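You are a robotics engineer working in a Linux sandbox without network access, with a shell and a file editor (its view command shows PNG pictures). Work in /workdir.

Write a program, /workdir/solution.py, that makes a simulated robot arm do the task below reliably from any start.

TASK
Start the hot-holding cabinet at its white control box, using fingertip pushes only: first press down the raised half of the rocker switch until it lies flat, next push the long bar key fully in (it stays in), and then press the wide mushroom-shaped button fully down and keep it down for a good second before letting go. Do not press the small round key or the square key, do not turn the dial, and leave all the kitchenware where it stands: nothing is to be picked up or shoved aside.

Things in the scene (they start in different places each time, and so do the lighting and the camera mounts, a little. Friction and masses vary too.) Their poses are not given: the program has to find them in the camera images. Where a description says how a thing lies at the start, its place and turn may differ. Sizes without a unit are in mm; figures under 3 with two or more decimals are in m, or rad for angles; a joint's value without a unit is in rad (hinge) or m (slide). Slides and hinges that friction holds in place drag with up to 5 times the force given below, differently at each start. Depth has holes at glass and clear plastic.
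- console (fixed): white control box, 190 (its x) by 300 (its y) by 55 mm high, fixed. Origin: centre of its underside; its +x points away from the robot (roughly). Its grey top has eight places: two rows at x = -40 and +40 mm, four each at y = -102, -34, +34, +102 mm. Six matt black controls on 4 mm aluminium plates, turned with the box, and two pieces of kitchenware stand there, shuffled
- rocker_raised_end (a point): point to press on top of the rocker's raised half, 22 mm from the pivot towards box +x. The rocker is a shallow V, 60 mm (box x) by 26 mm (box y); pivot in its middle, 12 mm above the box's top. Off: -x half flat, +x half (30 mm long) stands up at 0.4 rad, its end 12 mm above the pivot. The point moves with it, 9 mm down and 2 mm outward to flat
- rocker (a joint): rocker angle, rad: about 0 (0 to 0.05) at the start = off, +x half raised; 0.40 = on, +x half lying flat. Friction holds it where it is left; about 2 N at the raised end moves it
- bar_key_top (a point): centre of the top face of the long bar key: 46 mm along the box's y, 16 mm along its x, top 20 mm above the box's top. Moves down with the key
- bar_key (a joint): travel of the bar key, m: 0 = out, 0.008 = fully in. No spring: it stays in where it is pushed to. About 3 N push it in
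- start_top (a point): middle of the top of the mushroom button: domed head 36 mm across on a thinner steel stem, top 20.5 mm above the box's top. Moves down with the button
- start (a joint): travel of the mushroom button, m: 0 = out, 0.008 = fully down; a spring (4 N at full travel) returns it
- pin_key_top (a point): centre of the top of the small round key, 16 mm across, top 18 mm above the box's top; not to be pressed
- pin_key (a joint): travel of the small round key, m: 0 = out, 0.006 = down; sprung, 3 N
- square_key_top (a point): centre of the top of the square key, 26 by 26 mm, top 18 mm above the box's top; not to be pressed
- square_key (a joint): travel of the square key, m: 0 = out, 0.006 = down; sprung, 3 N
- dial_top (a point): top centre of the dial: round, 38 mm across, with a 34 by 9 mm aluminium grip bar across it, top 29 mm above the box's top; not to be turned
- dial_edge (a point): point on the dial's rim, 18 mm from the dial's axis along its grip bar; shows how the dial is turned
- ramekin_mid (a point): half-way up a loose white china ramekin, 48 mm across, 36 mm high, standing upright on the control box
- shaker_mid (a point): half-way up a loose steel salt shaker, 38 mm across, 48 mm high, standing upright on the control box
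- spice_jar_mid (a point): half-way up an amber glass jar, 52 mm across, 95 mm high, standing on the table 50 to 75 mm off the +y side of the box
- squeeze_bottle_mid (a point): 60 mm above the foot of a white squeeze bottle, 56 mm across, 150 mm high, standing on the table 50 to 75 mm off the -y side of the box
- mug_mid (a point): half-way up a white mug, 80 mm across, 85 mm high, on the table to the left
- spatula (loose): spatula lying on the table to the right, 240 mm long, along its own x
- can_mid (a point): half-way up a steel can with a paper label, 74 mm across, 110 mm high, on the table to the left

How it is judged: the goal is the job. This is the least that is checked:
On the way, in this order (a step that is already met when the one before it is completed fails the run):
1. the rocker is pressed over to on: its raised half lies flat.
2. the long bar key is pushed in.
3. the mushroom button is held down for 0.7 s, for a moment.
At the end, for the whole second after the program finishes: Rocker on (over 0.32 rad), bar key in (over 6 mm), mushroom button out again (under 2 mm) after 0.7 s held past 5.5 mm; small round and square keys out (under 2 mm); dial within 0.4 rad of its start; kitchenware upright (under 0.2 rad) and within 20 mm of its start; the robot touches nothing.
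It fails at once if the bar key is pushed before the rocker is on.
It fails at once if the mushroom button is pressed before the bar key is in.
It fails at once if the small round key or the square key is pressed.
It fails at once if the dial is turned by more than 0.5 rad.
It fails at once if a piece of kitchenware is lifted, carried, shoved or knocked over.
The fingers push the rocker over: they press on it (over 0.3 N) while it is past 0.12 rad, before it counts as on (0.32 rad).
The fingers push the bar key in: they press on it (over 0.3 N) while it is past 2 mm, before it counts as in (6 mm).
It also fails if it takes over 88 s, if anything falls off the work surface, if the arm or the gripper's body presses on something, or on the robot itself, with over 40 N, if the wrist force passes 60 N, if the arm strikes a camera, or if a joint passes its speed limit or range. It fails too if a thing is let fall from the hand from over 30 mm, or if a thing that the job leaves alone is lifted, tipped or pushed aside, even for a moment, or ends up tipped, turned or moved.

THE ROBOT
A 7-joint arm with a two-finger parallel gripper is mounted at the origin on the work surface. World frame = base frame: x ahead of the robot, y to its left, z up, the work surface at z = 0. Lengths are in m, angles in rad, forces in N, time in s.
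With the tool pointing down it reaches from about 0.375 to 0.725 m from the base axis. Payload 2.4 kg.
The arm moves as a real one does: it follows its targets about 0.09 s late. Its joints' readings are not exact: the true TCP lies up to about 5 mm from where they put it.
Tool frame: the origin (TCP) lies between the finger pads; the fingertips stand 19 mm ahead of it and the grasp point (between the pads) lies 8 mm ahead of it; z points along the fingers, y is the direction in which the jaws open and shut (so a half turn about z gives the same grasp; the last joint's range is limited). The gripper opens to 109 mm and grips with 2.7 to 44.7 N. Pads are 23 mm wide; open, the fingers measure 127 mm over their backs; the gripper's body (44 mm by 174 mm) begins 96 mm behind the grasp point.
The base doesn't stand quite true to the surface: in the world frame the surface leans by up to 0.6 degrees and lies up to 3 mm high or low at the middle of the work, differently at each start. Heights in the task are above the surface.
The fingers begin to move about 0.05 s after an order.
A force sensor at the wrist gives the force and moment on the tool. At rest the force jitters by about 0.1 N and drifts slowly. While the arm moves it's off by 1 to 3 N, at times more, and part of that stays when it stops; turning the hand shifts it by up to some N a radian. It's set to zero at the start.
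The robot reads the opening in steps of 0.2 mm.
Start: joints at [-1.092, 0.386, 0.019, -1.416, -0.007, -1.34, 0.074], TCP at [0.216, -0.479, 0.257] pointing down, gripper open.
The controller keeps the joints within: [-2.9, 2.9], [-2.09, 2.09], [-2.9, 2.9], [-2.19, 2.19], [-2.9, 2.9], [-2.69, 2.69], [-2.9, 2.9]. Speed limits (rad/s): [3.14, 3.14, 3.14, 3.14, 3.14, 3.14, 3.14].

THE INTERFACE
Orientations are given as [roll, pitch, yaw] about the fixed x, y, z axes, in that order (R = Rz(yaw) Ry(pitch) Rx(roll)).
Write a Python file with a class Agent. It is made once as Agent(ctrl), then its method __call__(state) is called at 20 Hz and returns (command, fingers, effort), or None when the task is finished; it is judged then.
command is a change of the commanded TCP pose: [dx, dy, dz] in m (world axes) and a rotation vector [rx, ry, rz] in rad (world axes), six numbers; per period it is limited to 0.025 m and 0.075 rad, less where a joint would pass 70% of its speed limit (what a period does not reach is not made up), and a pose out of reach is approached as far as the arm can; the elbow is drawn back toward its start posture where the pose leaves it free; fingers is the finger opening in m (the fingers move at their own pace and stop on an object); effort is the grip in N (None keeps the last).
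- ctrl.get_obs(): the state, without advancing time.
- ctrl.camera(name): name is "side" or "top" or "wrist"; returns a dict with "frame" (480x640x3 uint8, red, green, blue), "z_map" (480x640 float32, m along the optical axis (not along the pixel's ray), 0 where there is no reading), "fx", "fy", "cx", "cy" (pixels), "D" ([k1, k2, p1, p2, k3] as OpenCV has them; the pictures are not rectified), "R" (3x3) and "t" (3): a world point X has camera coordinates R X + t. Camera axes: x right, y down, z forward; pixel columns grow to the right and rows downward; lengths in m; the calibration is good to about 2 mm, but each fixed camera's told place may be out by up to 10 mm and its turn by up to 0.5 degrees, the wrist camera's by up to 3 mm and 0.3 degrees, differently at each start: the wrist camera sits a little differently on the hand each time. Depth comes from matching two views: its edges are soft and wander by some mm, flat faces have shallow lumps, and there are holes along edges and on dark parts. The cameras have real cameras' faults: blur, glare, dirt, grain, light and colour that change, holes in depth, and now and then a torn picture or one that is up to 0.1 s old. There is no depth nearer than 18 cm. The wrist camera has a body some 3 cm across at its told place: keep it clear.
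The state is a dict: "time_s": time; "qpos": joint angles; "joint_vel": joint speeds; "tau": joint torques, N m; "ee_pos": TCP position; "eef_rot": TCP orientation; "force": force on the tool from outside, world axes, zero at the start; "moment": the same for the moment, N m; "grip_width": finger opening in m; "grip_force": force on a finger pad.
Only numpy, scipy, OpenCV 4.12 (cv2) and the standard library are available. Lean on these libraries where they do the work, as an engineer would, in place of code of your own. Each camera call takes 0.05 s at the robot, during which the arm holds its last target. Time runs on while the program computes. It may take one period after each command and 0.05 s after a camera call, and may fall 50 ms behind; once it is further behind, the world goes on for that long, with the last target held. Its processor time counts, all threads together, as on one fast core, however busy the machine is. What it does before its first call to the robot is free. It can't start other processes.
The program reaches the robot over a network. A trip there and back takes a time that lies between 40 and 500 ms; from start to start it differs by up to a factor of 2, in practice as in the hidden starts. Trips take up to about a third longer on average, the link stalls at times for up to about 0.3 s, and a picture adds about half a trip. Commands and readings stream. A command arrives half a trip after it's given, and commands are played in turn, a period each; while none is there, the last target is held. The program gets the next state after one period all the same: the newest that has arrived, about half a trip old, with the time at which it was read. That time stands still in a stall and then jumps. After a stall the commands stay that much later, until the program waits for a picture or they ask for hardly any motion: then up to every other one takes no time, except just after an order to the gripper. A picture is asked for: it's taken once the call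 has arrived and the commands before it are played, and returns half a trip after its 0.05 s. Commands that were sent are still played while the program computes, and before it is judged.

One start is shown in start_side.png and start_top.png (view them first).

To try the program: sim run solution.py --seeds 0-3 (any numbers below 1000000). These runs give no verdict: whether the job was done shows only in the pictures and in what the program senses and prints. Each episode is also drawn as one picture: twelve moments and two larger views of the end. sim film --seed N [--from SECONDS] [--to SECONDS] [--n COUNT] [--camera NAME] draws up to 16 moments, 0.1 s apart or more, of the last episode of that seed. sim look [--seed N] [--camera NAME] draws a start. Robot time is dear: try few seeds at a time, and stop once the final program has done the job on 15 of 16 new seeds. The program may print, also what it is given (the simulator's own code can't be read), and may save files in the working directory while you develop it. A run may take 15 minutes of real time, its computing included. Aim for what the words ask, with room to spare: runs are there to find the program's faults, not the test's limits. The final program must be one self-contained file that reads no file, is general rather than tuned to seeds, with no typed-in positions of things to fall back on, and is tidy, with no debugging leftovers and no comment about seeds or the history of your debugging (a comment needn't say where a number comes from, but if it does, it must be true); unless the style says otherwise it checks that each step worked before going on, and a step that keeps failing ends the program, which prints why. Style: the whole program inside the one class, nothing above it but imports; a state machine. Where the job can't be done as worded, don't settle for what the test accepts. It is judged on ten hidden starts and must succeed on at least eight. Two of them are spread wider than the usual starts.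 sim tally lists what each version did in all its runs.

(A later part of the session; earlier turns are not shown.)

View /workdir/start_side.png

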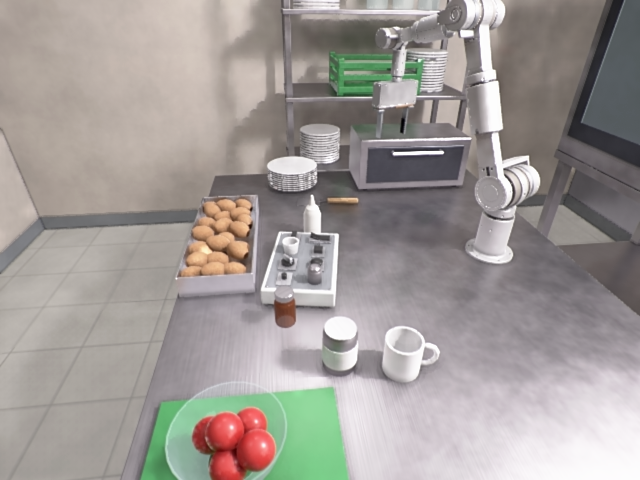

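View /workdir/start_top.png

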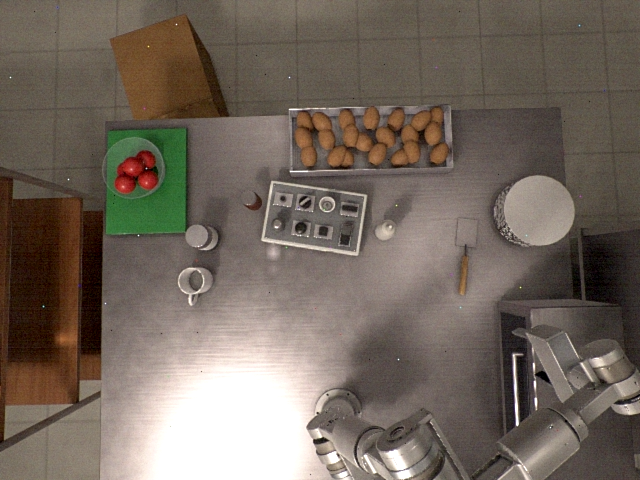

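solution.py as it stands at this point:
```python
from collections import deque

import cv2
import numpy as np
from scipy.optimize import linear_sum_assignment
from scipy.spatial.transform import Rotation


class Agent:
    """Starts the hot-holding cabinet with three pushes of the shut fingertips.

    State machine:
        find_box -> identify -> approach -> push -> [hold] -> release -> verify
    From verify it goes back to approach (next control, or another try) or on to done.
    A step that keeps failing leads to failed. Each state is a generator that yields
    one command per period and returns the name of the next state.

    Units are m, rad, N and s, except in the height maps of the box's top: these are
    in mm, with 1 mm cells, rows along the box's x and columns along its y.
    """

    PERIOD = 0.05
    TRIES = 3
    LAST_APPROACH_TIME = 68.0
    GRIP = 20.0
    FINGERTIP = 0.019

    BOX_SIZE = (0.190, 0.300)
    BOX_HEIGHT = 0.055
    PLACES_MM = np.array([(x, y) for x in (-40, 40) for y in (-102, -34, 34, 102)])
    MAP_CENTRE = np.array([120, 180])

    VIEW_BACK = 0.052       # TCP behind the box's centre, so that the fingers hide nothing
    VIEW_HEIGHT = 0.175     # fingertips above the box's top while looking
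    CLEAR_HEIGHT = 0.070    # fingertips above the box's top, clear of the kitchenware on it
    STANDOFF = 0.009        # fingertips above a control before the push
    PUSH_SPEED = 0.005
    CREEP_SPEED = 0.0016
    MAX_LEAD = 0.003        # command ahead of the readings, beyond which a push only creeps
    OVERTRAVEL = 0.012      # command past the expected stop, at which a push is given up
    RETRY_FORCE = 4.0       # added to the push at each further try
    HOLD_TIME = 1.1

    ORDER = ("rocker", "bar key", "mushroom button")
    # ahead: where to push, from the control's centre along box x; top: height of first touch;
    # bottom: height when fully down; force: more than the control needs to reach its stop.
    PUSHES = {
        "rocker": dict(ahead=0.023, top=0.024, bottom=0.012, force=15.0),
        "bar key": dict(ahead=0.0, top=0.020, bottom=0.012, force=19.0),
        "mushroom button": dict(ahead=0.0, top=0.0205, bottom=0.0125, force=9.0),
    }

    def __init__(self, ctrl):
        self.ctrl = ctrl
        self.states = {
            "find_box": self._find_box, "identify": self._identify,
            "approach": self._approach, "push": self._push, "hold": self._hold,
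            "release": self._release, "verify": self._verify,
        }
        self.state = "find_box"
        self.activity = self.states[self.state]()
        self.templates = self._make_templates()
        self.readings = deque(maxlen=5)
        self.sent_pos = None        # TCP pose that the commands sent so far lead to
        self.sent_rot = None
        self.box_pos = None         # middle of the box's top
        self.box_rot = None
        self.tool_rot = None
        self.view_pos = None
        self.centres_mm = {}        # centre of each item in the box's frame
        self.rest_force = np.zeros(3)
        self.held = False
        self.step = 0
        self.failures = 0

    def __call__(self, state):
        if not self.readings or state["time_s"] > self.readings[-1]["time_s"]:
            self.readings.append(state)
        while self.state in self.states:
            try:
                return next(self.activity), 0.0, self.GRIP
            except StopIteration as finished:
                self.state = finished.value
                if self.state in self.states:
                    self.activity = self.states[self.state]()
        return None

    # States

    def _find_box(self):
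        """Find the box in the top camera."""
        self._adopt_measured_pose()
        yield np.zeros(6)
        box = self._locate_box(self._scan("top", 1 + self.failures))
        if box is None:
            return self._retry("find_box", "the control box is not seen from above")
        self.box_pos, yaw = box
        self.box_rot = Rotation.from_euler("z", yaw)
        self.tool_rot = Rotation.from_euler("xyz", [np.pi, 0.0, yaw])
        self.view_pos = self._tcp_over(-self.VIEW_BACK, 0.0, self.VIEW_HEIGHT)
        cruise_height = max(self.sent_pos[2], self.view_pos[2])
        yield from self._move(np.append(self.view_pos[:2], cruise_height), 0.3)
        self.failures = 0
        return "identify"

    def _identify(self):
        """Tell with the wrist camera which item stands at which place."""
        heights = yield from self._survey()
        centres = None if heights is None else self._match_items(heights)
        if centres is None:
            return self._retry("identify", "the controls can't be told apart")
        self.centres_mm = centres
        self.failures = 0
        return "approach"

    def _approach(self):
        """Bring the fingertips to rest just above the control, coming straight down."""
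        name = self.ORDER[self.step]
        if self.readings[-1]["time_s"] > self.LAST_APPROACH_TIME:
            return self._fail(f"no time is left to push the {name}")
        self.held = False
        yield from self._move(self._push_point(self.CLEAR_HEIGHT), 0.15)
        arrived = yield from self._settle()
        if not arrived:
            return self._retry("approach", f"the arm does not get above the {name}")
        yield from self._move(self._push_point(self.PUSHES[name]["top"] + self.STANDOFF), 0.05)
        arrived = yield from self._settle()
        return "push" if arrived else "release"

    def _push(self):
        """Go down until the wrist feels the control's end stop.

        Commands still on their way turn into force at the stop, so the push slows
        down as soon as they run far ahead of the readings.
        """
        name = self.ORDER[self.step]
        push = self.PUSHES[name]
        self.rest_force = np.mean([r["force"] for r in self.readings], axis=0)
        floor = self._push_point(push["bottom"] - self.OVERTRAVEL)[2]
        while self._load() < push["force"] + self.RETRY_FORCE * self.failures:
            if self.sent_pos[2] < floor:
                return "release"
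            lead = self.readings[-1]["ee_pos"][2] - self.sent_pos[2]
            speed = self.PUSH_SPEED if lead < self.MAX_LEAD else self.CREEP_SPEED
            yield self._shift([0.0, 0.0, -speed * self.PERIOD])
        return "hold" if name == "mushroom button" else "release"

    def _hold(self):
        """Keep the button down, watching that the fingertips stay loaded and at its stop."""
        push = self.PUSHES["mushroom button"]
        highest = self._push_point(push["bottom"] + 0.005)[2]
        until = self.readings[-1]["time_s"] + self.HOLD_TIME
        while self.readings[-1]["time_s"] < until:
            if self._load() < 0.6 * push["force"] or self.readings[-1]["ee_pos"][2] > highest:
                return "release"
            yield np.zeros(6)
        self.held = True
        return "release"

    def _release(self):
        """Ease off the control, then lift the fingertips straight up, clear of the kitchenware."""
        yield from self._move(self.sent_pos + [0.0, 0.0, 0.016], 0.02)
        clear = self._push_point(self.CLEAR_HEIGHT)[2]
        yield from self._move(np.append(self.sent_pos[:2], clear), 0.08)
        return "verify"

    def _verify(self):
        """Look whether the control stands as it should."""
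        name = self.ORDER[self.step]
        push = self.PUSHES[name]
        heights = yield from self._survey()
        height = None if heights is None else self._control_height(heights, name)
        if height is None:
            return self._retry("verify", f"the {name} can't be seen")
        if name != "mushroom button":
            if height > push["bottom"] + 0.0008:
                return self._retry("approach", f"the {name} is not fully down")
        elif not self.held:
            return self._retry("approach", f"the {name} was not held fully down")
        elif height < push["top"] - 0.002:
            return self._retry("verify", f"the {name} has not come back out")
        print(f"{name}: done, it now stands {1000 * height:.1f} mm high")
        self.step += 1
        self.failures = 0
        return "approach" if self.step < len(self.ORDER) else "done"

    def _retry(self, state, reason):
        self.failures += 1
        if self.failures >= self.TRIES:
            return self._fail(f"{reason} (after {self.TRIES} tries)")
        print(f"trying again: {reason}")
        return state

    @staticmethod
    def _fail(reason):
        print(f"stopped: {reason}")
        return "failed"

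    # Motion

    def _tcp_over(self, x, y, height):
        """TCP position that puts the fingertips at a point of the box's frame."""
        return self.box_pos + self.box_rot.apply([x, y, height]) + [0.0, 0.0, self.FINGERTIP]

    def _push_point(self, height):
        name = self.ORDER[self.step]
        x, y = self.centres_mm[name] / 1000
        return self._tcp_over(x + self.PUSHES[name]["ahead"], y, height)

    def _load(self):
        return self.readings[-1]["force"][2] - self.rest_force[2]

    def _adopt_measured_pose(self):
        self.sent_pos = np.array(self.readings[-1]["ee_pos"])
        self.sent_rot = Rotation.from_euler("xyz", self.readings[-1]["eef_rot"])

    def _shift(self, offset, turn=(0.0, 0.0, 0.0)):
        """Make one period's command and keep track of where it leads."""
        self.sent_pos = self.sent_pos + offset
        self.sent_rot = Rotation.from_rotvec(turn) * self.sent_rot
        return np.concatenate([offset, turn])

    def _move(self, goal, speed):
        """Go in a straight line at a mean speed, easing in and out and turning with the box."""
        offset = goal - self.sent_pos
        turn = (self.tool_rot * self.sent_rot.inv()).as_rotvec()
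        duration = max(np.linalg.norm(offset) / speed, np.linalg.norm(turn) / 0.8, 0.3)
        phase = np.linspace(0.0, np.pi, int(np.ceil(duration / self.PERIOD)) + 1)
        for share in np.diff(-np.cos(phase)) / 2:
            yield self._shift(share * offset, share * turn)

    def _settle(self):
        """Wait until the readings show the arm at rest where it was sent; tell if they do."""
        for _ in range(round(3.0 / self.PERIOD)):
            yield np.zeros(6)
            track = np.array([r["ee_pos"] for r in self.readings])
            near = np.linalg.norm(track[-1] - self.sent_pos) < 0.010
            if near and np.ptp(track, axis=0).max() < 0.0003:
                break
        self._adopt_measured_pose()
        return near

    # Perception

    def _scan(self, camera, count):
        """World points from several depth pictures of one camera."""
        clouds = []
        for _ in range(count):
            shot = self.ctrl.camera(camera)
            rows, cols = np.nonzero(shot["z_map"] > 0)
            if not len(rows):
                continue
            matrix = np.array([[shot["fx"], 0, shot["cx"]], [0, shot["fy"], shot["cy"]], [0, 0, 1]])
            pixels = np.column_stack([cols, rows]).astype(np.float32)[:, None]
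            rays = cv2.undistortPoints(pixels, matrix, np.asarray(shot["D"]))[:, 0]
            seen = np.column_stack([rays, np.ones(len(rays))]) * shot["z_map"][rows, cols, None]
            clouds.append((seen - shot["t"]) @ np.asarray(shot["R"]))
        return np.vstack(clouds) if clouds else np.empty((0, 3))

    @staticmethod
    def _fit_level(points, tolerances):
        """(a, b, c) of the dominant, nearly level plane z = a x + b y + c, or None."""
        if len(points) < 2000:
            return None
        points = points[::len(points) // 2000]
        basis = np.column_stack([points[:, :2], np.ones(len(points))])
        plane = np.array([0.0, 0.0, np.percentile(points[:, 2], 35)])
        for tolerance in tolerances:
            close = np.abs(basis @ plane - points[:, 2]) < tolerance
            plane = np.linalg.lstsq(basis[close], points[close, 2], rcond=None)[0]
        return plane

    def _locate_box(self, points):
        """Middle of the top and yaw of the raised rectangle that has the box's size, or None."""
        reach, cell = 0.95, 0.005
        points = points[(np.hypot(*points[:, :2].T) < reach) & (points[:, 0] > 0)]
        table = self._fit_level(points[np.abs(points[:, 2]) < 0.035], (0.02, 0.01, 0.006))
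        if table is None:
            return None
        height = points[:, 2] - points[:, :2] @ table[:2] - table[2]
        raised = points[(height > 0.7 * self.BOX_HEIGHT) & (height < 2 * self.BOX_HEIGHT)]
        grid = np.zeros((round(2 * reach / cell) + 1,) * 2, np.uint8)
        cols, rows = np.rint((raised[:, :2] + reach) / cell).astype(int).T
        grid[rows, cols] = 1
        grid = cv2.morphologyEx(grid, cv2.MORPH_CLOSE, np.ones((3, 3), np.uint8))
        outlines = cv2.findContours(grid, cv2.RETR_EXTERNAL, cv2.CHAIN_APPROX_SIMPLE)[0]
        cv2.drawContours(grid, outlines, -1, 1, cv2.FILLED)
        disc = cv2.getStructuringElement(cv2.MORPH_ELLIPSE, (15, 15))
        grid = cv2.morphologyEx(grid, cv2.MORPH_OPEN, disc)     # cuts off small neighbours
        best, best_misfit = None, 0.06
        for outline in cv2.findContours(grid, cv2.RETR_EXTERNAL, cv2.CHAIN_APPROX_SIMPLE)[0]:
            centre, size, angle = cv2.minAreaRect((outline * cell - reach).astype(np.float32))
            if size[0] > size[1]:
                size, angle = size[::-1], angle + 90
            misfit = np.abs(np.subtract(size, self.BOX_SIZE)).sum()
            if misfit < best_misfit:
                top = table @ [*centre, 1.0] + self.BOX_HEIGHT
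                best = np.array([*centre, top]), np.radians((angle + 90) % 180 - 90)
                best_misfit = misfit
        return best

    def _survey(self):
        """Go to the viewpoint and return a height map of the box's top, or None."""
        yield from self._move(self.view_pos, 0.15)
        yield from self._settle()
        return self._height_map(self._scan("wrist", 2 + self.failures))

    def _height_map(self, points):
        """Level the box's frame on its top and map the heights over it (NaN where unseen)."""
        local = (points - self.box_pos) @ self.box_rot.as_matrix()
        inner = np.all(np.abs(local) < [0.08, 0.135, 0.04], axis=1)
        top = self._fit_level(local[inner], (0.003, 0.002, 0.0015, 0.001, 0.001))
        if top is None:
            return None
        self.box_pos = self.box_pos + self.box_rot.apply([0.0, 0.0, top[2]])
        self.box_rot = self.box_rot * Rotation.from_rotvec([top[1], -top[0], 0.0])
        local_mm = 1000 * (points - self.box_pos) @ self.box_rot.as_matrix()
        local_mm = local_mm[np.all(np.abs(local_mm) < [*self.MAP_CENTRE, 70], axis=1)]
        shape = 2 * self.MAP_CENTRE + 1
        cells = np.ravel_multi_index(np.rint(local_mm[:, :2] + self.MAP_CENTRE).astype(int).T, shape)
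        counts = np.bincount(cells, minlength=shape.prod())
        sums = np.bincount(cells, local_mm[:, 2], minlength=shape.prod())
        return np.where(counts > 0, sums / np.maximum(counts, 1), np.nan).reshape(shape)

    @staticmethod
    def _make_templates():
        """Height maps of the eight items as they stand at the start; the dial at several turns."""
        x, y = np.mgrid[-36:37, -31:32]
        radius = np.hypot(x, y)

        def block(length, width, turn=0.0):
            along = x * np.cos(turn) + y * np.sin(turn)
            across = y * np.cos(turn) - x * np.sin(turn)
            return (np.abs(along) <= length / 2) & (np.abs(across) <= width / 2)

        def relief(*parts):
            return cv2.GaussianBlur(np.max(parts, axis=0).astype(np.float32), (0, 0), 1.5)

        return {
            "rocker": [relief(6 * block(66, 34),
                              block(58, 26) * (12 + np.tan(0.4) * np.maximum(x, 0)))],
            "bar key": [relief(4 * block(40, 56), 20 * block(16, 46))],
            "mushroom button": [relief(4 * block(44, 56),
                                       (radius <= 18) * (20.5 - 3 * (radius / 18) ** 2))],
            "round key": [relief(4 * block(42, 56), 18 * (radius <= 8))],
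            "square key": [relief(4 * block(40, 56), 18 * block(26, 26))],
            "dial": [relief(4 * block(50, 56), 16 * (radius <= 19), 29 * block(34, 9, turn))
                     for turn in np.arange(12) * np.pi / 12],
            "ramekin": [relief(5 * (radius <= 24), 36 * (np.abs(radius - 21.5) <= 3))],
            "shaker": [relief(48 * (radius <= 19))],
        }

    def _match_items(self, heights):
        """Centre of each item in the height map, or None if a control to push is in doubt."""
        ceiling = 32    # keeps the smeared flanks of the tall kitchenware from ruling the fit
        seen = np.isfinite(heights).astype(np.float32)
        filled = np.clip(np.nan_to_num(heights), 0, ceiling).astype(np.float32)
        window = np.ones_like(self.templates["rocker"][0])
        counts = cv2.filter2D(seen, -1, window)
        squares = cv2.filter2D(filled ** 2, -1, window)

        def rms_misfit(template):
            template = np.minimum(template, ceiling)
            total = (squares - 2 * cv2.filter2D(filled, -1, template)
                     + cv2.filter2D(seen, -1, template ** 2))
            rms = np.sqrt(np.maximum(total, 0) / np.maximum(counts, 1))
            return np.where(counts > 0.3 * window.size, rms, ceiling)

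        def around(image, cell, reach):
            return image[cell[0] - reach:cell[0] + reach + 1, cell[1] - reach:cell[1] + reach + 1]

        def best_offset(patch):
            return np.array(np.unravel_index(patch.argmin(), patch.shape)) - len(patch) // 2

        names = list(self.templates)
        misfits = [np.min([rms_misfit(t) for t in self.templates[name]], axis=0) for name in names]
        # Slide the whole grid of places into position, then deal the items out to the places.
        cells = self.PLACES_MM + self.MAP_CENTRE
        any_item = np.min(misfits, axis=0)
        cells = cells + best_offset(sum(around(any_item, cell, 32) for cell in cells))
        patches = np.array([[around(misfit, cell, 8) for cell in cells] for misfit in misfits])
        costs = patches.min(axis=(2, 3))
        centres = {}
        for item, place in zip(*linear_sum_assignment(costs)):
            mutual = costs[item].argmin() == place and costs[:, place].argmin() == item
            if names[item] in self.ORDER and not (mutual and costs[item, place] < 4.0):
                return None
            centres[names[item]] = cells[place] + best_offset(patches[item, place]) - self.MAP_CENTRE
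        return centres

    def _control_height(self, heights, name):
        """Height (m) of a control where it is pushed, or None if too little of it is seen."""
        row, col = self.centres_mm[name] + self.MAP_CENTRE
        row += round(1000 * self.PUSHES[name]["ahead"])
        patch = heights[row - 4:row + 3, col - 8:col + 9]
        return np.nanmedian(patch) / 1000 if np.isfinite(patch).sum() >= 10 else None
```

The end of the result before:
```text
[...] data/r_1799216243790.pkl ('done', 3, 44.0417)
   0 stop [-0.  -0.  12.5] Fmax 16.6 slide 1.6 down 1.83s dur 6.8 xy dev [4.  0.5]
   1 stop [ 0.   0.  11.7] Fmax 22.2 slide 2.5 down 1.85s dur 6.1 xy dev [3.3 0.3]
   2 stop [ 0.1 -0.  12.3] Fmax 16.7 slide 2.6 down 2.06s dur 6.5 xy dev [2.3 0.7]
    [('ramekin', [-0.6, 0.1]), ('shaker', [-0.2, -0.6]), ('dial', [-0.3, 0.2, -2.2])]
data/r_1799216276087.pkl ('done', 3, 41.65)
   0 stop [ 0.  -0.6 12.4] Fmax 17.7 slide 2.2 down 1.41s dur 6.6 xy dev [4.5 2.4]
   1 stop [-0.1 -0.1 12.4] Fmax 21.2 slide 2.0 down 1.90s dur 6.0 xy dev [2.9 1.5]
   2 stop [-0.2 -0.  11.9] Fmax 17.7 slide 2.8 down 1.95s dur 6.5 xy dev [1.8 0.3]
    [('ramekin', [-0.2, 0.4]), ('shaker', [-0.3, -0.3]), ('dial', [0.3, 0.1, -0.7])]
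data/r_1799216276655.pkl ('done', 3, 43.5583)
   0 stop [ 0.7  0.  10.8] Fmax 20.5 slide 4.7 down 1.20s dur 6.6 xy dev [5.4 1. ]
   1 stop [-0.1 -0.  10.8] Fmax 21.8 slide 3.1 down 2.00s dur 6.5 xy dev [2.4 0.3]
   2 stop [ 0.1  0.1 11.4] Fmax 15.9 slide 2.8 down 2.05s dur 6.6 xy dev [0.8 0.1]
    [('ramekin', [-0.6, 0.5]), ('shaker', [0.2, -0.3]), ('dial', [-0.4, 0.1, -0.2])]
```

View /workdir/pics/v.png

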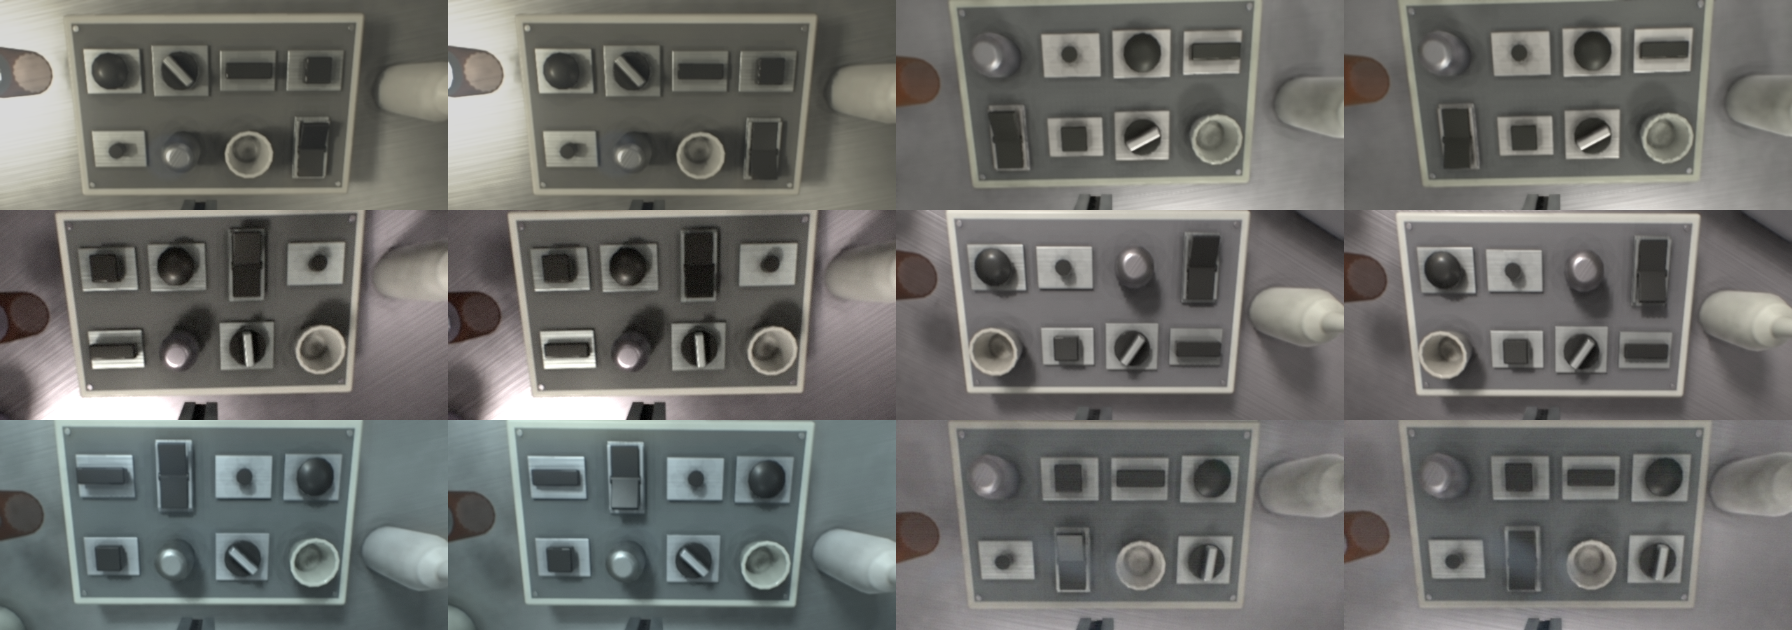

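```bash
cd /workdir; python3 - <<'E'
s=open('solution.py').read()
def rep(a,b):
    global s
    assert s.count(a)==1,a
    s=s.replace(a,b)
rep("STANDOFF = 0.009","STANDOFF = 0.010")
rep('''        self.held = False
        self.step = 0''','''        self.stop_offset = 0.0      # how far the last end stop was felt above where it was expected
        self.held = False
        self.step = 0''')
rep('''        floor = self._push_point(push["bottom"] - self.OVERTRAVEL)[2]
''','''        expected_stop = self._push_point(push["bottom"])[2]
''')
rep("self.sent_pos[2] < floor:","self.sent_pos[2] < expected_stop - self.OVERTRAVEL:")
rep('''        return "hold" if name == "mushroom button" else "release"
''','''        if name == "mushroom button":
            return "hold"
        self.stop_offset = self.readings[-1]["ee_pos"][2] - expected_stop
        return "release"
''')
rep('''self._push_point(push["bottom"] + 0.005)[2]''','''self._push_point(push["bottom"])[2] + self.stop_offset + 0.002''')
rep('''        raised = points[(height > 0.7 * self.BOX_HEIGHT) & (height < 2 * self.BOX_HEIGHT)]
''','''        raised = (height > 0.7 * self.BOX_HEIGHT) & (height < 2 * self.BOX_HEIGHT)
        low = height < 0.5 * self.BOX_HEIGHT
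''')
rep('''        cols, rows = np.rint((raised[:, :2] + reach) / cell).astype(int).T
        grid[rows, cols] = 1
''','''        cols, rows = np.rint((points[:, :2] + reach) / cell).astype(int).T
        grid[rows[raised], cols[raised]] = 1
        # Fill the holes in the depth, but not the gaps that are seen to be low.
''')
rep('''        disc = cv2''','''        grid[rows[low], cols[low]] = 0
        disc = cv2''')
open('solution.py','w').write(s)
E
cat > dev/stress.py <<'E'
import sys,pickle,glob,numpy as np; sys.path.insert(0,'.')
from solution import *
np.set_printoptions(precision=3,suppress=True,linewidth=200)
rng=np.random.default_rng(0)
class C:
    def camera(s,n): return s.d[n]
tops=[pickle.load(open(f,'rb'))['top'] for f in glob.glob('data/p0*')]
runs=[pickle.load(open(f,'rb')) for f in sorted(glob.glob('data/r_*'))]
for top in tops+[L['shots'][0][1] for L in runs]:
    c=C(); c.d=dict(top=top); a=Agent(c); P=a._scan('top',1); p,yaw=a._locate_box(P)
    R=Rotation.from_euler('z',yaw).as_matrix(); l=(P-p)@R; m=(abs(l[:,0])<.102)&(abs(l[:,1])<.157); errs=[]
    for k in range(8):
        y2=rng.uniform(-.9,.9)*(k%2); R2=Rotation.from_euler('z',y2).as_matrix(); p2=np.array([rng.uniform(.68,.73)-.095*np.cos(y2)-.15*abs(np.sin(y2)),rng.uniform(-.15,.1),p[2]])
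        Q=P.copy(); Q[m,2]=p[2]-.055; l2=(Q-p2)@R2; Q=np.vstack([Q[~((abs(l2[:,0])<.102)&(abs(l2[:,1])<.157))],l[m]@R2.T+p2])
        r=a._locate_box(Q); errs.append((9,9) if r is None else (np.linalg.norm(r[0]-p2),abs(r[1]-y2)))
    print(p,round(yaw,3),'against tray: worst',np.max(errs,0),'lost',sum(e[0]==9 for e in errs))
for L in runs:
    c=C(); w=dict(L['shots'][1][1]); c.d=dict(top=L['shots'][0][1],wrist=w); a=Agent(c); p,yaw=a._locate_box(a._scan('top',1)); z=w['z_map']; out=[]
    for k in range(7):
        on=k>0; n=cv2.GaussianBlur(rng.normal(size=z.shape),(0,0),3); g=w['frame'].mean(2)
        w['z_map']=np.where(on&(n>np.percentile(n,35))&(g<np.percentile(g[:260,120:500],50)),0,z)
        a.box_pos=p+on*rng.uniform(-.014,.014,3); a.box_rot=Rotation.from_euler('z',yaw+on*rng.uniform(-.05,.05))
        r=a._match_items(a._height_map(a._scan('wrist',1)))
        X=None if r is None else np.array([a._tcp_over(*r[n]/1000,0) for n in a.ORDER])
        if not on: X0=X; sh=np.mean(list(r.values()),0)
        else: out.append(None if X is None else round(1000*abs(X-X0).max().item(),1))
    print(sh,out)
E
python3 dev/stress.py
```

```text
[0.546 0.055 0.059] 0.503 against tray: worst [0.003 0.023] lost 0
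[0.489 0.17  0.046] 0.183 against tray: worst [0.003 0.006] lost 0
[0.54  0.039 0.052] -0.563 against tray: worst [0.004 0.012] lost 0
[ 0.542 -0.141  0.057] -0.369 against tray: worst [0.003 0.011] lost 0
[ 0.541 -0.011  0.058] -0.188 against tray: worst [0.002 0.01 ] lost 0
[0.554 0.035 0.047] -0.169 against tray: worst [0.003 0.031] lost 0
[0.49  0.171 0.046] 0.165 against tray: worst [0.004 0.008] lost 0
[ 0.541 -0.141  0.057] -0.359 against tray: worst [0.002 0.027] lost 0
[ 0.54  -0.01   0.058] -0.191 against tray: worst [0.002 0.015] lost 0
[0.551 0.037 0.047] -0.158 against tray: worst [0.003 0.009] lost 0
[0.541 0.038 0.052] -0.588 against tray: worst [0.003 0.034] lost 0
[0.548 0.055 0.059] 0.496 against tray: worst [0.004 0.034] lost 0
[0.497 0.121 0.058] -0.214 against tray: worst [0.002 0.018] lost 0
[0.569 0.056 0.053] 0.17 against tray: worst [0.003 0.018] lost 0
[ -1.125 -17.   ] [0.8, 1.1, 0.9, 0.5, 0.8, 0.9]
[-10.875  -4.5  ] [0.5, 0.6, 0.5, 0.8, 0.7, 1.3]
[-13.875  -7.625] [0.5, 1.1, 0.8, 0.8, 0.7, 0.7]
[ 2.875 -4.25 ] [0.8, 0.5, 0.9, 0.9, 0.5, 0.8]
[-0.375 -6.75 ] [0.8, 1.2, 0.6, 0.8, 0.5, 0.9]
[-3.25   6.375] [0.9, 1.0, 0.9, 0.7, 0.9, 0.7]
[-1.375 -3.875] [1.0, 0.6, 1.1, 1.0, 1.0, 1.1]
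[-2.625 -1.   ] [0.8, 0.7, 0.9, 0.7, 0.8, 0.7]
```

```bash
cd /workdir; sed -n 1,205p solution.py; awk 'length>100{print FILENAME": "FNR": "length}' solution.py
```

```text
from collections import deque

import cv2
import numpy as np
from scipy.optimize import linear_sum_assignment
from scipy.spatial.transform import Rotation


class Agent:
    """Starts the hot-holding cabinet with three pushes of the shut fingertips.

    State machine:
        find_box -> identify -> approach -> push -> [hold] -> release -> verify
    From verify it goes back to approach (next control, or another try) or on to done.
    A step that keeps failing leads to failed. Each state is a generator that yields
    one command per period and returns the name of the next state.

    Units are m, rad, N and s, except in the height maps of the box's top: these are
    in mm, with 1 mm cells, rows along the box's x and columns along its y.
    """

    PERIOD = 0.05
    TRIES = 3
    LAST_APPROACH_TIME = 68.0
    GRIP = 20.0
    FINGERTIP = 0.019

    BOX_SIZE = (0.190, 0.300)
    BOX_HEIGHT = 0.055
    PLACES_MM = np.array([(x, y) for x in (-40, 40) for y in (-102, -34, 34, 102)])
    MAP_CENTRE = np.array([120, 180])

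    VIEW_BACK = 0.052       # TCP behind the box's centre, so that the fingers hide nothing
    VIEW_HEIGHT = 0.175     # fingertips above the box's top while looking
    CLEAR_HEIGHT = 0.070    # fingertips above the box's top, clear of the kitchenware on it
    STANDOFF = 0.010        # fingertips above a control before the push
    PUSH_SPEED = 0.005
    CREEP_SPEED = 0.0016
    MAX_LEAD = 0.003        # command ahead of the readings, beyond which a push only creeps
    OVERTRAVEL = 0.012      # command past the expected stop, at which a push is given up
    RETRY_FORCE = 4.0       # added to the push at each further try
    HOLD_TIME = 1.1

    ORDER = ("rocker", "bar key", "mushroom button")
    # ahead: where to push, from the control's centre along box x; top: height of first touch;
    # bottom: height when fully down; force: more than the control needs to reach its stop.
    PUSHES = {
        "rocker": dict(ahead=0.023, top=0.024, bottom=0.012, force=15.0),
        "bar key": dict(ahead=0.0, top=0.020, bottom=0.012, force=19.0),
        "mushroom button": dict(ahead=0.0, top=0.0205, bottom=0.0125, force=9.0),
    }

    def __init__(self, ctrl):
        self.ctrl = ctrl
        self.states = {
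            "find_box": self._find_box, "identify": self._identify,
            "approach": self._approach, "push": self._push, "hold": self._hold,
            "release": self._release, "verify": self._verify,
        }
        self.state = "find_box"
        self.activity = self.states[self.state]()
        self.templates = self._make_templates()
        self.readings = deque(maxlen=5)
        self.sent_pos = None        # TCP pose that the commands sent so far lead to
        self.sent_rot = None
        self.box_pos = None         # middle of the box's top
        self.box_rot = None
        self.tool_rot = None
        self.view_pos = None
        self.centres_mm = {}        # centre of each item in the box's frame
        self.rest_force = np.zeros(3)
        self.stop_offset = 0.0      # how far the last end stop was felt above where it was expected
        self.held = False
        self.step = 0
        self.failures = 0

    def __call__(self, state):
        if not self.readings or state["time_s"] > self.readings[-1]["time_s"]:
            self.readings.append(state)
        while self.state in self.states:
            try:
                return next(self.activity), 0.0, self.GRIP
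            except StopIteration as finished:
                self.state = finished.value
                if self.state in self.states:
                    self.activity = self.states[self.state]()
        return None

    # States

    def _find_box(self):
        """Find the box in the top camera."""
        self._adopt_measured_pose()
        yield np.zeros(6)
        box = self._locate_box(self._scan("top", 1 + self.failures))
        if box is None:
            return self._retry("find_box", "the control box is not seen from above")
        self.box_pos, yaw = box
        self.box_rot = Rotation.from_euler("z", yaw)
        self.tool_rot = Rotation.from_euler("xyz", [np.pi, 0.0, yaw])
        self.view_pos = self._tcp_over(-self.VIEW_BACK, 0.0, self.VIEW_HEIGHT)
        cruise_height = max(self.sent_pos[2], self.view_pos[2])
        yield from self._move(np.append(self.view_pos[:2], cruise_height), 0.3)
        self.failures = 0
        return "identify"

    def _identify(self):
        """Tell with the wrist camera which item stands at which place."""
        heights = yield from self._survey()
        centres = None if heights is None else self._match_items(heights)
        if centres is None:
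            return self._retry("identify", "the controls can't be told apart")
        self.centres_mm = centres
        self.failures = 0
        return "approach"

    def _approach(self):
        """Bring the fingertips to rest just above the control, coming straight down."""
        name = self.ORDER[self.step]
        if self.readings[-1]["time_s"] > self.LAST_APPROACH_TIME:
            return self._fail(f"no time is left to push the {name}")
        self.held = False
        yield from self._move(self._push_point(self.CLEAR_HEIGHT), 0.15)
        arrived = yield from self._settle()
        if not arrived:
            return self._retry("approach", f"the arm does not get above the {name}")
        yield from self._move(self._push_point(self.PUSHES[name]["top"] + self.STANDOFF), 0.05)
        arrived = yield from self._settle()
        return "push" if arrived else "release"

    def _push(self):
        """Go down until the wrist feels the control's end stop.

        Commands still on their way turn into force at the stop, so the push slows
        down as soon as they run far ahead of the readings.
        """
        name = self.ORDER[self.step]
        push = self.PUSHES[name]
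        self.rest_force = np.mean([r["force"] for r in self.readings], axis=0)
        expected_stop = self._push_point(push["bottom"])[2]
        while self._load() < push["force"] + self.RETRY_FORCE * self.failures:
            if self.sent_pos[2] < expected_stop - self.OVERTRAVEL:
                return "release"
            lead = self.readings[-1]["ee_pos"][2] - self.sent_pos[2]
            speed = self.PUSH_SPEED if lead < self.MAX_LEAD else self.CREEP_SPEED
            yield self._shift([0.0, 0.0, -speed * self.PERIOD])
        if name == "mushroom button":
            return "hold"
        self.stop_offset = self.readings[-1]["ee_pos"][2] - expected_stop
        return "release"

    def _hold(self):
        """Keep the button down, watching that the fingertips stay loaded and at its stop."""
        push = self.PUSHES["mushroom button"]
        highest = self._push_point(push["bottom"])[2] + self.stop_offset + 0.002
        until = self.readings[-1]["time_s"] + self.HOLD_TIME
        while self.readings[-1]["time_s"] < until:
            if self._load() < 0.6 * push["force"] or self.readings[-1]["ee_pos"][2] > highest:
                return "release"
            yield np.zeros(6)
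        self.held = True
        return "release"

    def _release(self):
        """Ease off the control, then lift the fingertips straight up, clear of the kitchenware."""
        yield from self._move(self.sent_pos + [0.0, 0.0, 0.016], 0.02)
        clear = self._push_point(self.CLEAR_HEIGHT)[2]
        yield from self._move(np.append(self.sent_pos[:2], clear), 0.08)
        return "verify"

    def _verify(self):
        """Look whether the control stands as it should."""
        name = self.ORDER[self.step]
        push = self.PUSHES[name]
        heights = yield from self._survey()
        height = None if heights is None else self._control_height(heights, name)
        if height is None:
            return self._retry("verify", f"the {name} can't be seen")
        if name != "mushroom button":
            if height > push["bottom"] + 0.0008:
                return self._retry("approach", f"the {name} is not fully down")
        elif not self.held:
            return self._retry("approach", f"the {name} was not held fully down")
        elif height < push["top"] - 0.002:
            return self._retry("verify", f"the {name} has not come back out")
        print(f"{name}: done, it now stands {1000 * height:.1f} mm high")
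        self.step += 1
        self.failures = 0
        return "approach" if self.step < len(self.ORDER) else "done"

    def _retry(self, state, reason):
        self.failures += 1
        if self.failures >= self.TRIES:
            return self._fail(f"{reason} (after {self.TRIES} tries)")
        print(f"trying again: {reason}")
        return state

    @staticmethod
    def _fail(reason):
        print(f"stopped: {reason}")
        return "failed"

    # Motion

    def _tcp_over(self, x, y, height):
solution.py: 327: 101
solution.py: 395: 101
```

```bash
cd /workdir; python3 - <<'E'
s=open('solution.py').read()
def rep(a,b):
    global s
    assert s.count(a)==1,a
    s=s.replace(a,b)
rep('''        cells = np.ravel_multi_index(np.rint(local_mm[:, :2] + self.MAP_CENTRE).astype(int).T, shape)
''','''        indices = np.rint(local_mm[:, :2] + self.MAP_CENTRE).astype(int)
        cells = np.ravel_multi_index(indices.T, shape)
''')
rep('''            centres[names[item]] = cells[place] + best_offset(patches[item, place]) - self.MAP_CENTRE
''','''            found = cells[place] + best_offset(patches[item, place])
            centres[names[item]] = found - self.MAP_CENTRE
''')
rep("Centre of each item in the height map, or None","Centre (mm) of each item in the box's frame, or None")
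open('solution.py','w').write(s)
E
sim run solution.py --seeds 1000-1015; sim tally
```

```text
seed 1000: ran (46.41 s, 0.23 s of it while the program computed)
  peaks (forces smoothed over 0.04 s; joint_speed as a share of its limit): {'wrist_N': 22.53, 'joint_speed': 0.26}
  printed:
    rocker: done, it now stands 11.4 mm high
    bar key: done, it now stands 11.6 mm high
    mushroom button: done, it now stands 20.2 mm high
seed 1001: ran (43.92 s, 0.28 s of it while the program computed)
  peaks (forces smoothed over 0.04 s; joint_speed as a share of its limit): {'wrist_N': 23.05, 'joint_speed': 0.25}
  printed:
    rocker: done, it now stands 11.7 mm high
    bar key: done, it now stands 11.4 mm high
    mushroom button: done, it now stands 19.9 mm high
seed 1002: ran (46.84 s, 0.22 s of it while the program computed)
  peaks (forces smoothed over 0.04 s; joint_speed as a share of its limit): {'wrist_N': 21.46, 'joint_speed': 0.25}
  printed:
    rocker: done, it now stands 11.4 mm high
    bar key: done, it now stands 11.3 mm high
    mushroom button: done, it now stands 20.2 mm high
seed 1003: ran (44.59 s, 0.23 s of it while the program computed)
  peaks (forces smoothed over 0.04 s; joint_speed as a share of its limit): {'wrist_N': 24.62, 'joint_speed': 0.22}
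  printed:
    rocker: done, it now stands 11.7 mm high
    bar key: done, it now stands 11.5 mm high
    mushroom button: done, it now stands 19.8 mm high
seed 1004: ran (43.6 s, 0.28 s of it while the program computed)
  peaks (forces smoothed over 0.04 s; joint_speed as a share of its limit): {'wrist_N': 27.08, 'joint_speed': 0.24}
  printed:
    rocker: done, it now stands 11.3 mm high
    bar key: done, it now stands 11.2 mm high
    mushroom button: done, it now stands 20.0 mm high
seed 1005: ran (46.43 s, 0.22 s of it while the program computed)
  peaks (forces smoothed over 0.04 s; joint_speed as a share of its limit): {'wrist_N': 25.71, 'joint_speed': 0.28}
  printed:
    rocker: done, it now stands 11.6 mm high
    bar key: done, it now stands 11.5 mm high
    mushroom button: done, it now stands 19.9 mm high
seed 1006: ran (44.76 s, 0.23 s of it while the program computed)
  peaks (forces smoothed over 0.04 s; joint_speed as a share of its limit): {'wrist_N': 26.19, 'joint_speed': 0.27}
  printed:
    rocker: done, it now stands 11.2 mm high
    bar key: done, it now stands 11.6 mm high
    mushroom button: done, it now stands 19.7 mm high
seed 1007: ran (45.32 s, 0.23 s of it while the program computed)
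  peaks (forces smoothed over 0.04 s; joint_speed as a share of its limit): {'wrist_N': 27.31, 'joint_speed': 0.26}
  printed:
    rocker: done, it now stands 11.4 mm high
    bar key: done, it now stands 11.5 mm high
    mushroom button: done, it now stands 20.2 mm high
seed 1008: ran (42.88 s, 0.23 s of it while the program computed)
  peaks (forces smoothed over 0.04 s; joint_speed as a share of its limit): {'wrist_N': 23.53, 'joint_speed': 0.25}
  printed:
    rocker: done, it now stands 11.3 mm high
    bar key: done, it now stands 11.2 mm high
    mushroom button: done, it now stands 20.1 mm high
seed 1009: ran (44.47 s, 0.38 s of it while the program computed)
  peaks (forces smoothed over 0.04 s; joint_speed as a share of its limit): {'wrist_N': 23.8, 'joint_speed': 0.23}
  printed:
    rocker: done, it now stands 11.3 mm high
    bar key: done, it now stands 11.3 mm high
    mushroom button: done, it now stands 19.6 mm high
seed 1010: ran (41.06 s, 0.3 s of it while the program computed)
  peaks (forces smoothed over 0.04 s; joint_speed as a share of its limit): {'wrist_N': 23.88, 'joint_speed': 0.23}
  printed:
    rocker: done, it now stands 11.9 mm high
    bar key: done, it now stands 11.5 mm high
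    mushroom button: done, it now stands 20.1 mm high
seed 1011: ran (45.18 s, 0.21 s of it while the program computed)
  peaks (forces smoothed over 0.04 s; joint_speed as a share of its limit): {'wrist_N': 29.08, 'joint_speed': 0.26}
  printed:
    rocker: done, it now stands 11.2 mm high
    bar key: done, it now stands 11.4 mm high
    mushroom button: done, it now stands 19.7 mm high
seed 1012: ran (44.83 s, 0.28 s of it while the program computed)
  peaks (forces smoothed over 0.04 s; joint_speed as a share of its limit): {'wrist_N': 22.27, 'joint_speed': 0.26}
  printed:
    rocker: done, it now stands 11.4 mm high
    bar key: done, it now stands 11.3 mm high
    mushroom button: done, it now stands 20.1 mm high
seed 1013: ran (45.82 s, 0.28 s of it while the program computed)
  peaks (forces smoothed over 0.04 s; joint_speed as a share of its limit): {'wrist_N': 21.96, 'joint_speed': 0.18}
  printed:
    rocker: done, it now stands 11.1 mm high
    bar key: done, it now stands 11.8 mm high
    mushroom button: done, it now stands 19.7 mm high
seed 1014: ran (46.63 s, 0.28 s of it while the program computed)
  peaks (forces smoothed over 0.04 s; joint_speed as a share of its limit): {'wrist_N': 21.63, 'joint_speed': 0.22}
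  printed:
    rocker: done, it now stands 11.5 mm high
    bar key: done, it now stands 11.5 mm high
    mushroom button: done, it now stands 19.7 mm high
seed 1015: ran (41.86 s, 0.23 s of it while the program computed)
  peaks (forces smoothed over 0.04 s; joint_speed as a share of its limit): {'wrist_N': 21.48, 'joint_speed': 0.26}
  printed:
    rocker: done, it now stands 11.4 mm high
    bar key: done, it now stands 11.0 mm high
    mushroom button: done, it now stands 19.9 mm high
seed 1000 drawn, picture: /workdir/pics/film_34_1000.png
seed 1001 drawn, picture: /workdir/pics/film_34_1001.png
seed 1002 drawn, picture: /workdir/pics/film_34_1002.png
seed 1003 drawn, picture: /workdir/pics/film_34_1003.png
seed 1004 drawn, picture: /workdir/pics/film_34_1004.png
seed 1005 drawn, picture: /workdir/pics/film_34_1005.png
seed 1006 drawn, picture: /workdir/pics/film_34_1006.png
seed 1007 drawn, picture: /workdir/pics/film_34_1007.png
seed 1008 drawn, picture: /workdir/pics/film_34_1008.png
seed 1009 drawn, picture: /workdir/pics/film_34_1009.png
seed 1010 drawn, picture: /workdir/pics/film_34_1010.png
seed 1011 drawn, picture: /workdir/pics/film_34_1011.png
seed 1012 drawn, picture: /workdir/pics/film_34_1012.png
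seed 1013 drawn, picture: /workdir/pics/film_34_1013.png
seed 1014 drawn, picture: /workdir/pics/film_34_1014.png
seed 1015 drawn, picture: /workdir/pics/film_34_1015.png
16 run
version 1, dev/probe0.py: 6 runs, on seeds 0-5; peak wrist force 0 N, highest fall 0 mm, largest shift of a thing to be left alone 0 mm
version 2, dev/probe1.py: 4 runs, on seeds 0-3; peak wrist force 2 N, highest fall 0 mm, largest shift of a thing to be left alone 0 mm
version 3, dev/logged.py: 2 runs, on seeds 0-1; peak wrist force 31 N, highest fall 0 mm, largest shift of a thing to be left alone 0 mm
version 4, dev/logged.py: 6 runs, on seeds 2-7; peak wrist force 23 N, highest fall 0 mm, largest shift of a thing to be left alone 0 mm
version 5, solution.py as it stands: 16 runs, on seeds 1000-1015; peak wrist force 29 N, highest fall 0 mm, largest shift of a thing to be left alone 0 mm
```

```bash
cd /workdir; python3 - <<'E'
import cv2,numpy as np
T=[cv2.resize(cv2.imread(f'pics/film_34_{s}.png')[675:975,:600],None,fx=.8,fy=.8) for s in range(1000,1016)]
cv2.imwrite('pics/v.png',np.vstack([np.hstack(T[i:i+4]) for i in range(0,16,4)]))
E
rm -rf data __pycache__; sim film --seed 1011 --from 6 --to 42 --n 16 --camera wrist
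```

View /workdir/pics/v.png

```text
picture: /workdir/pics/part_0_1011.png
```

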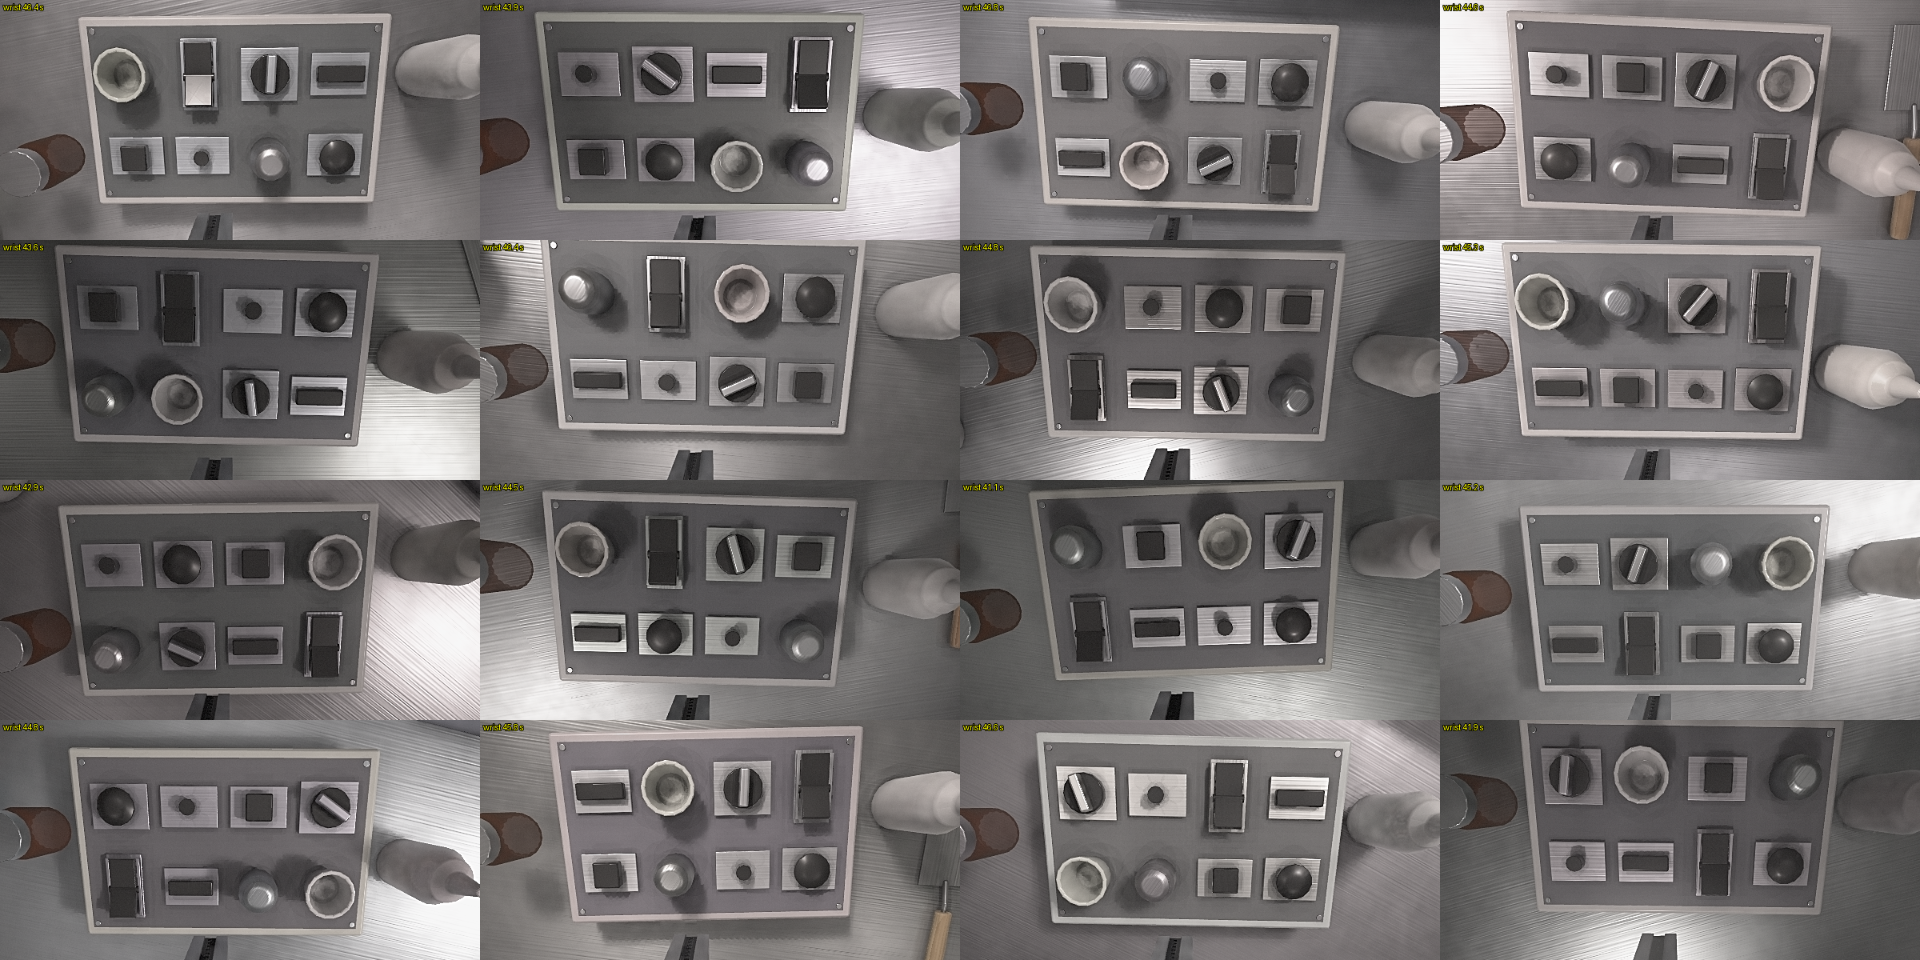

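View /workdir/pics/part_0_1011.png

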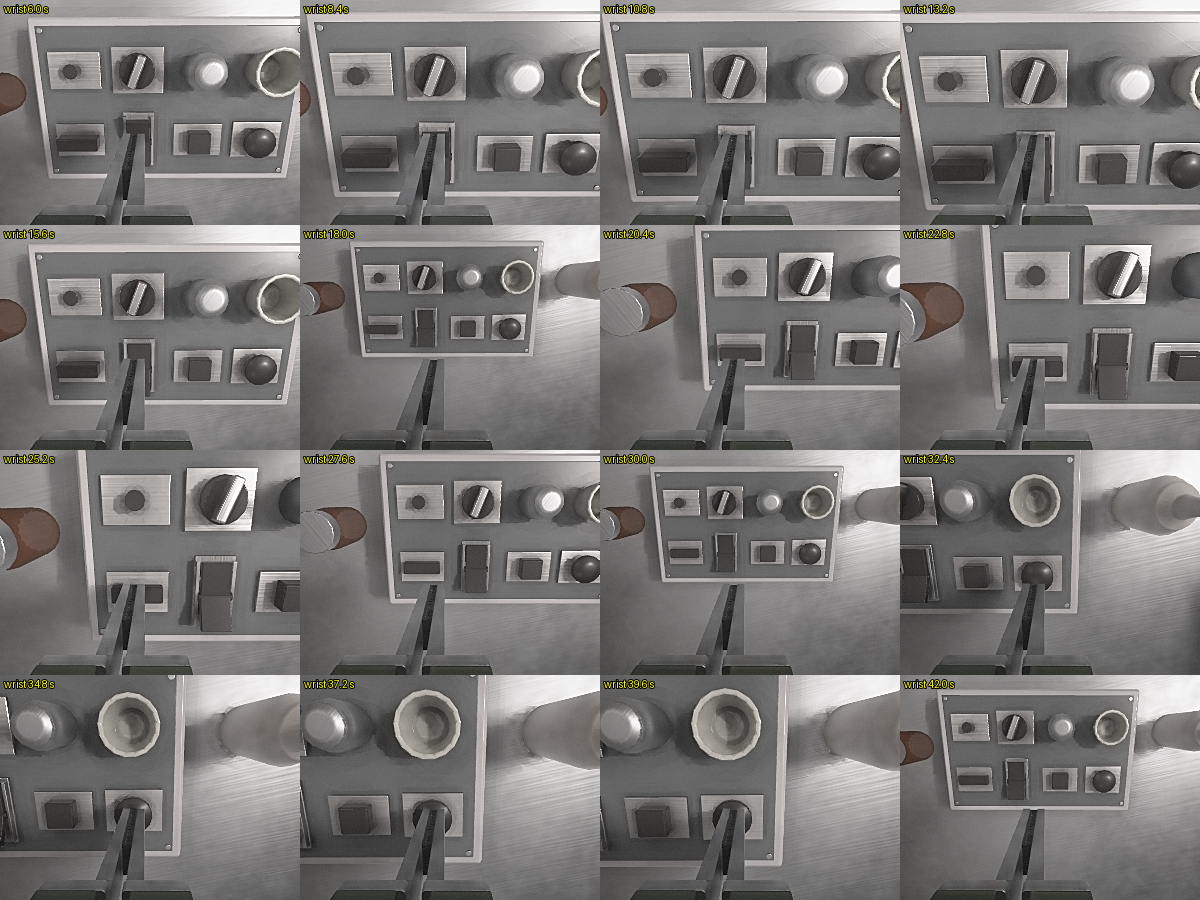

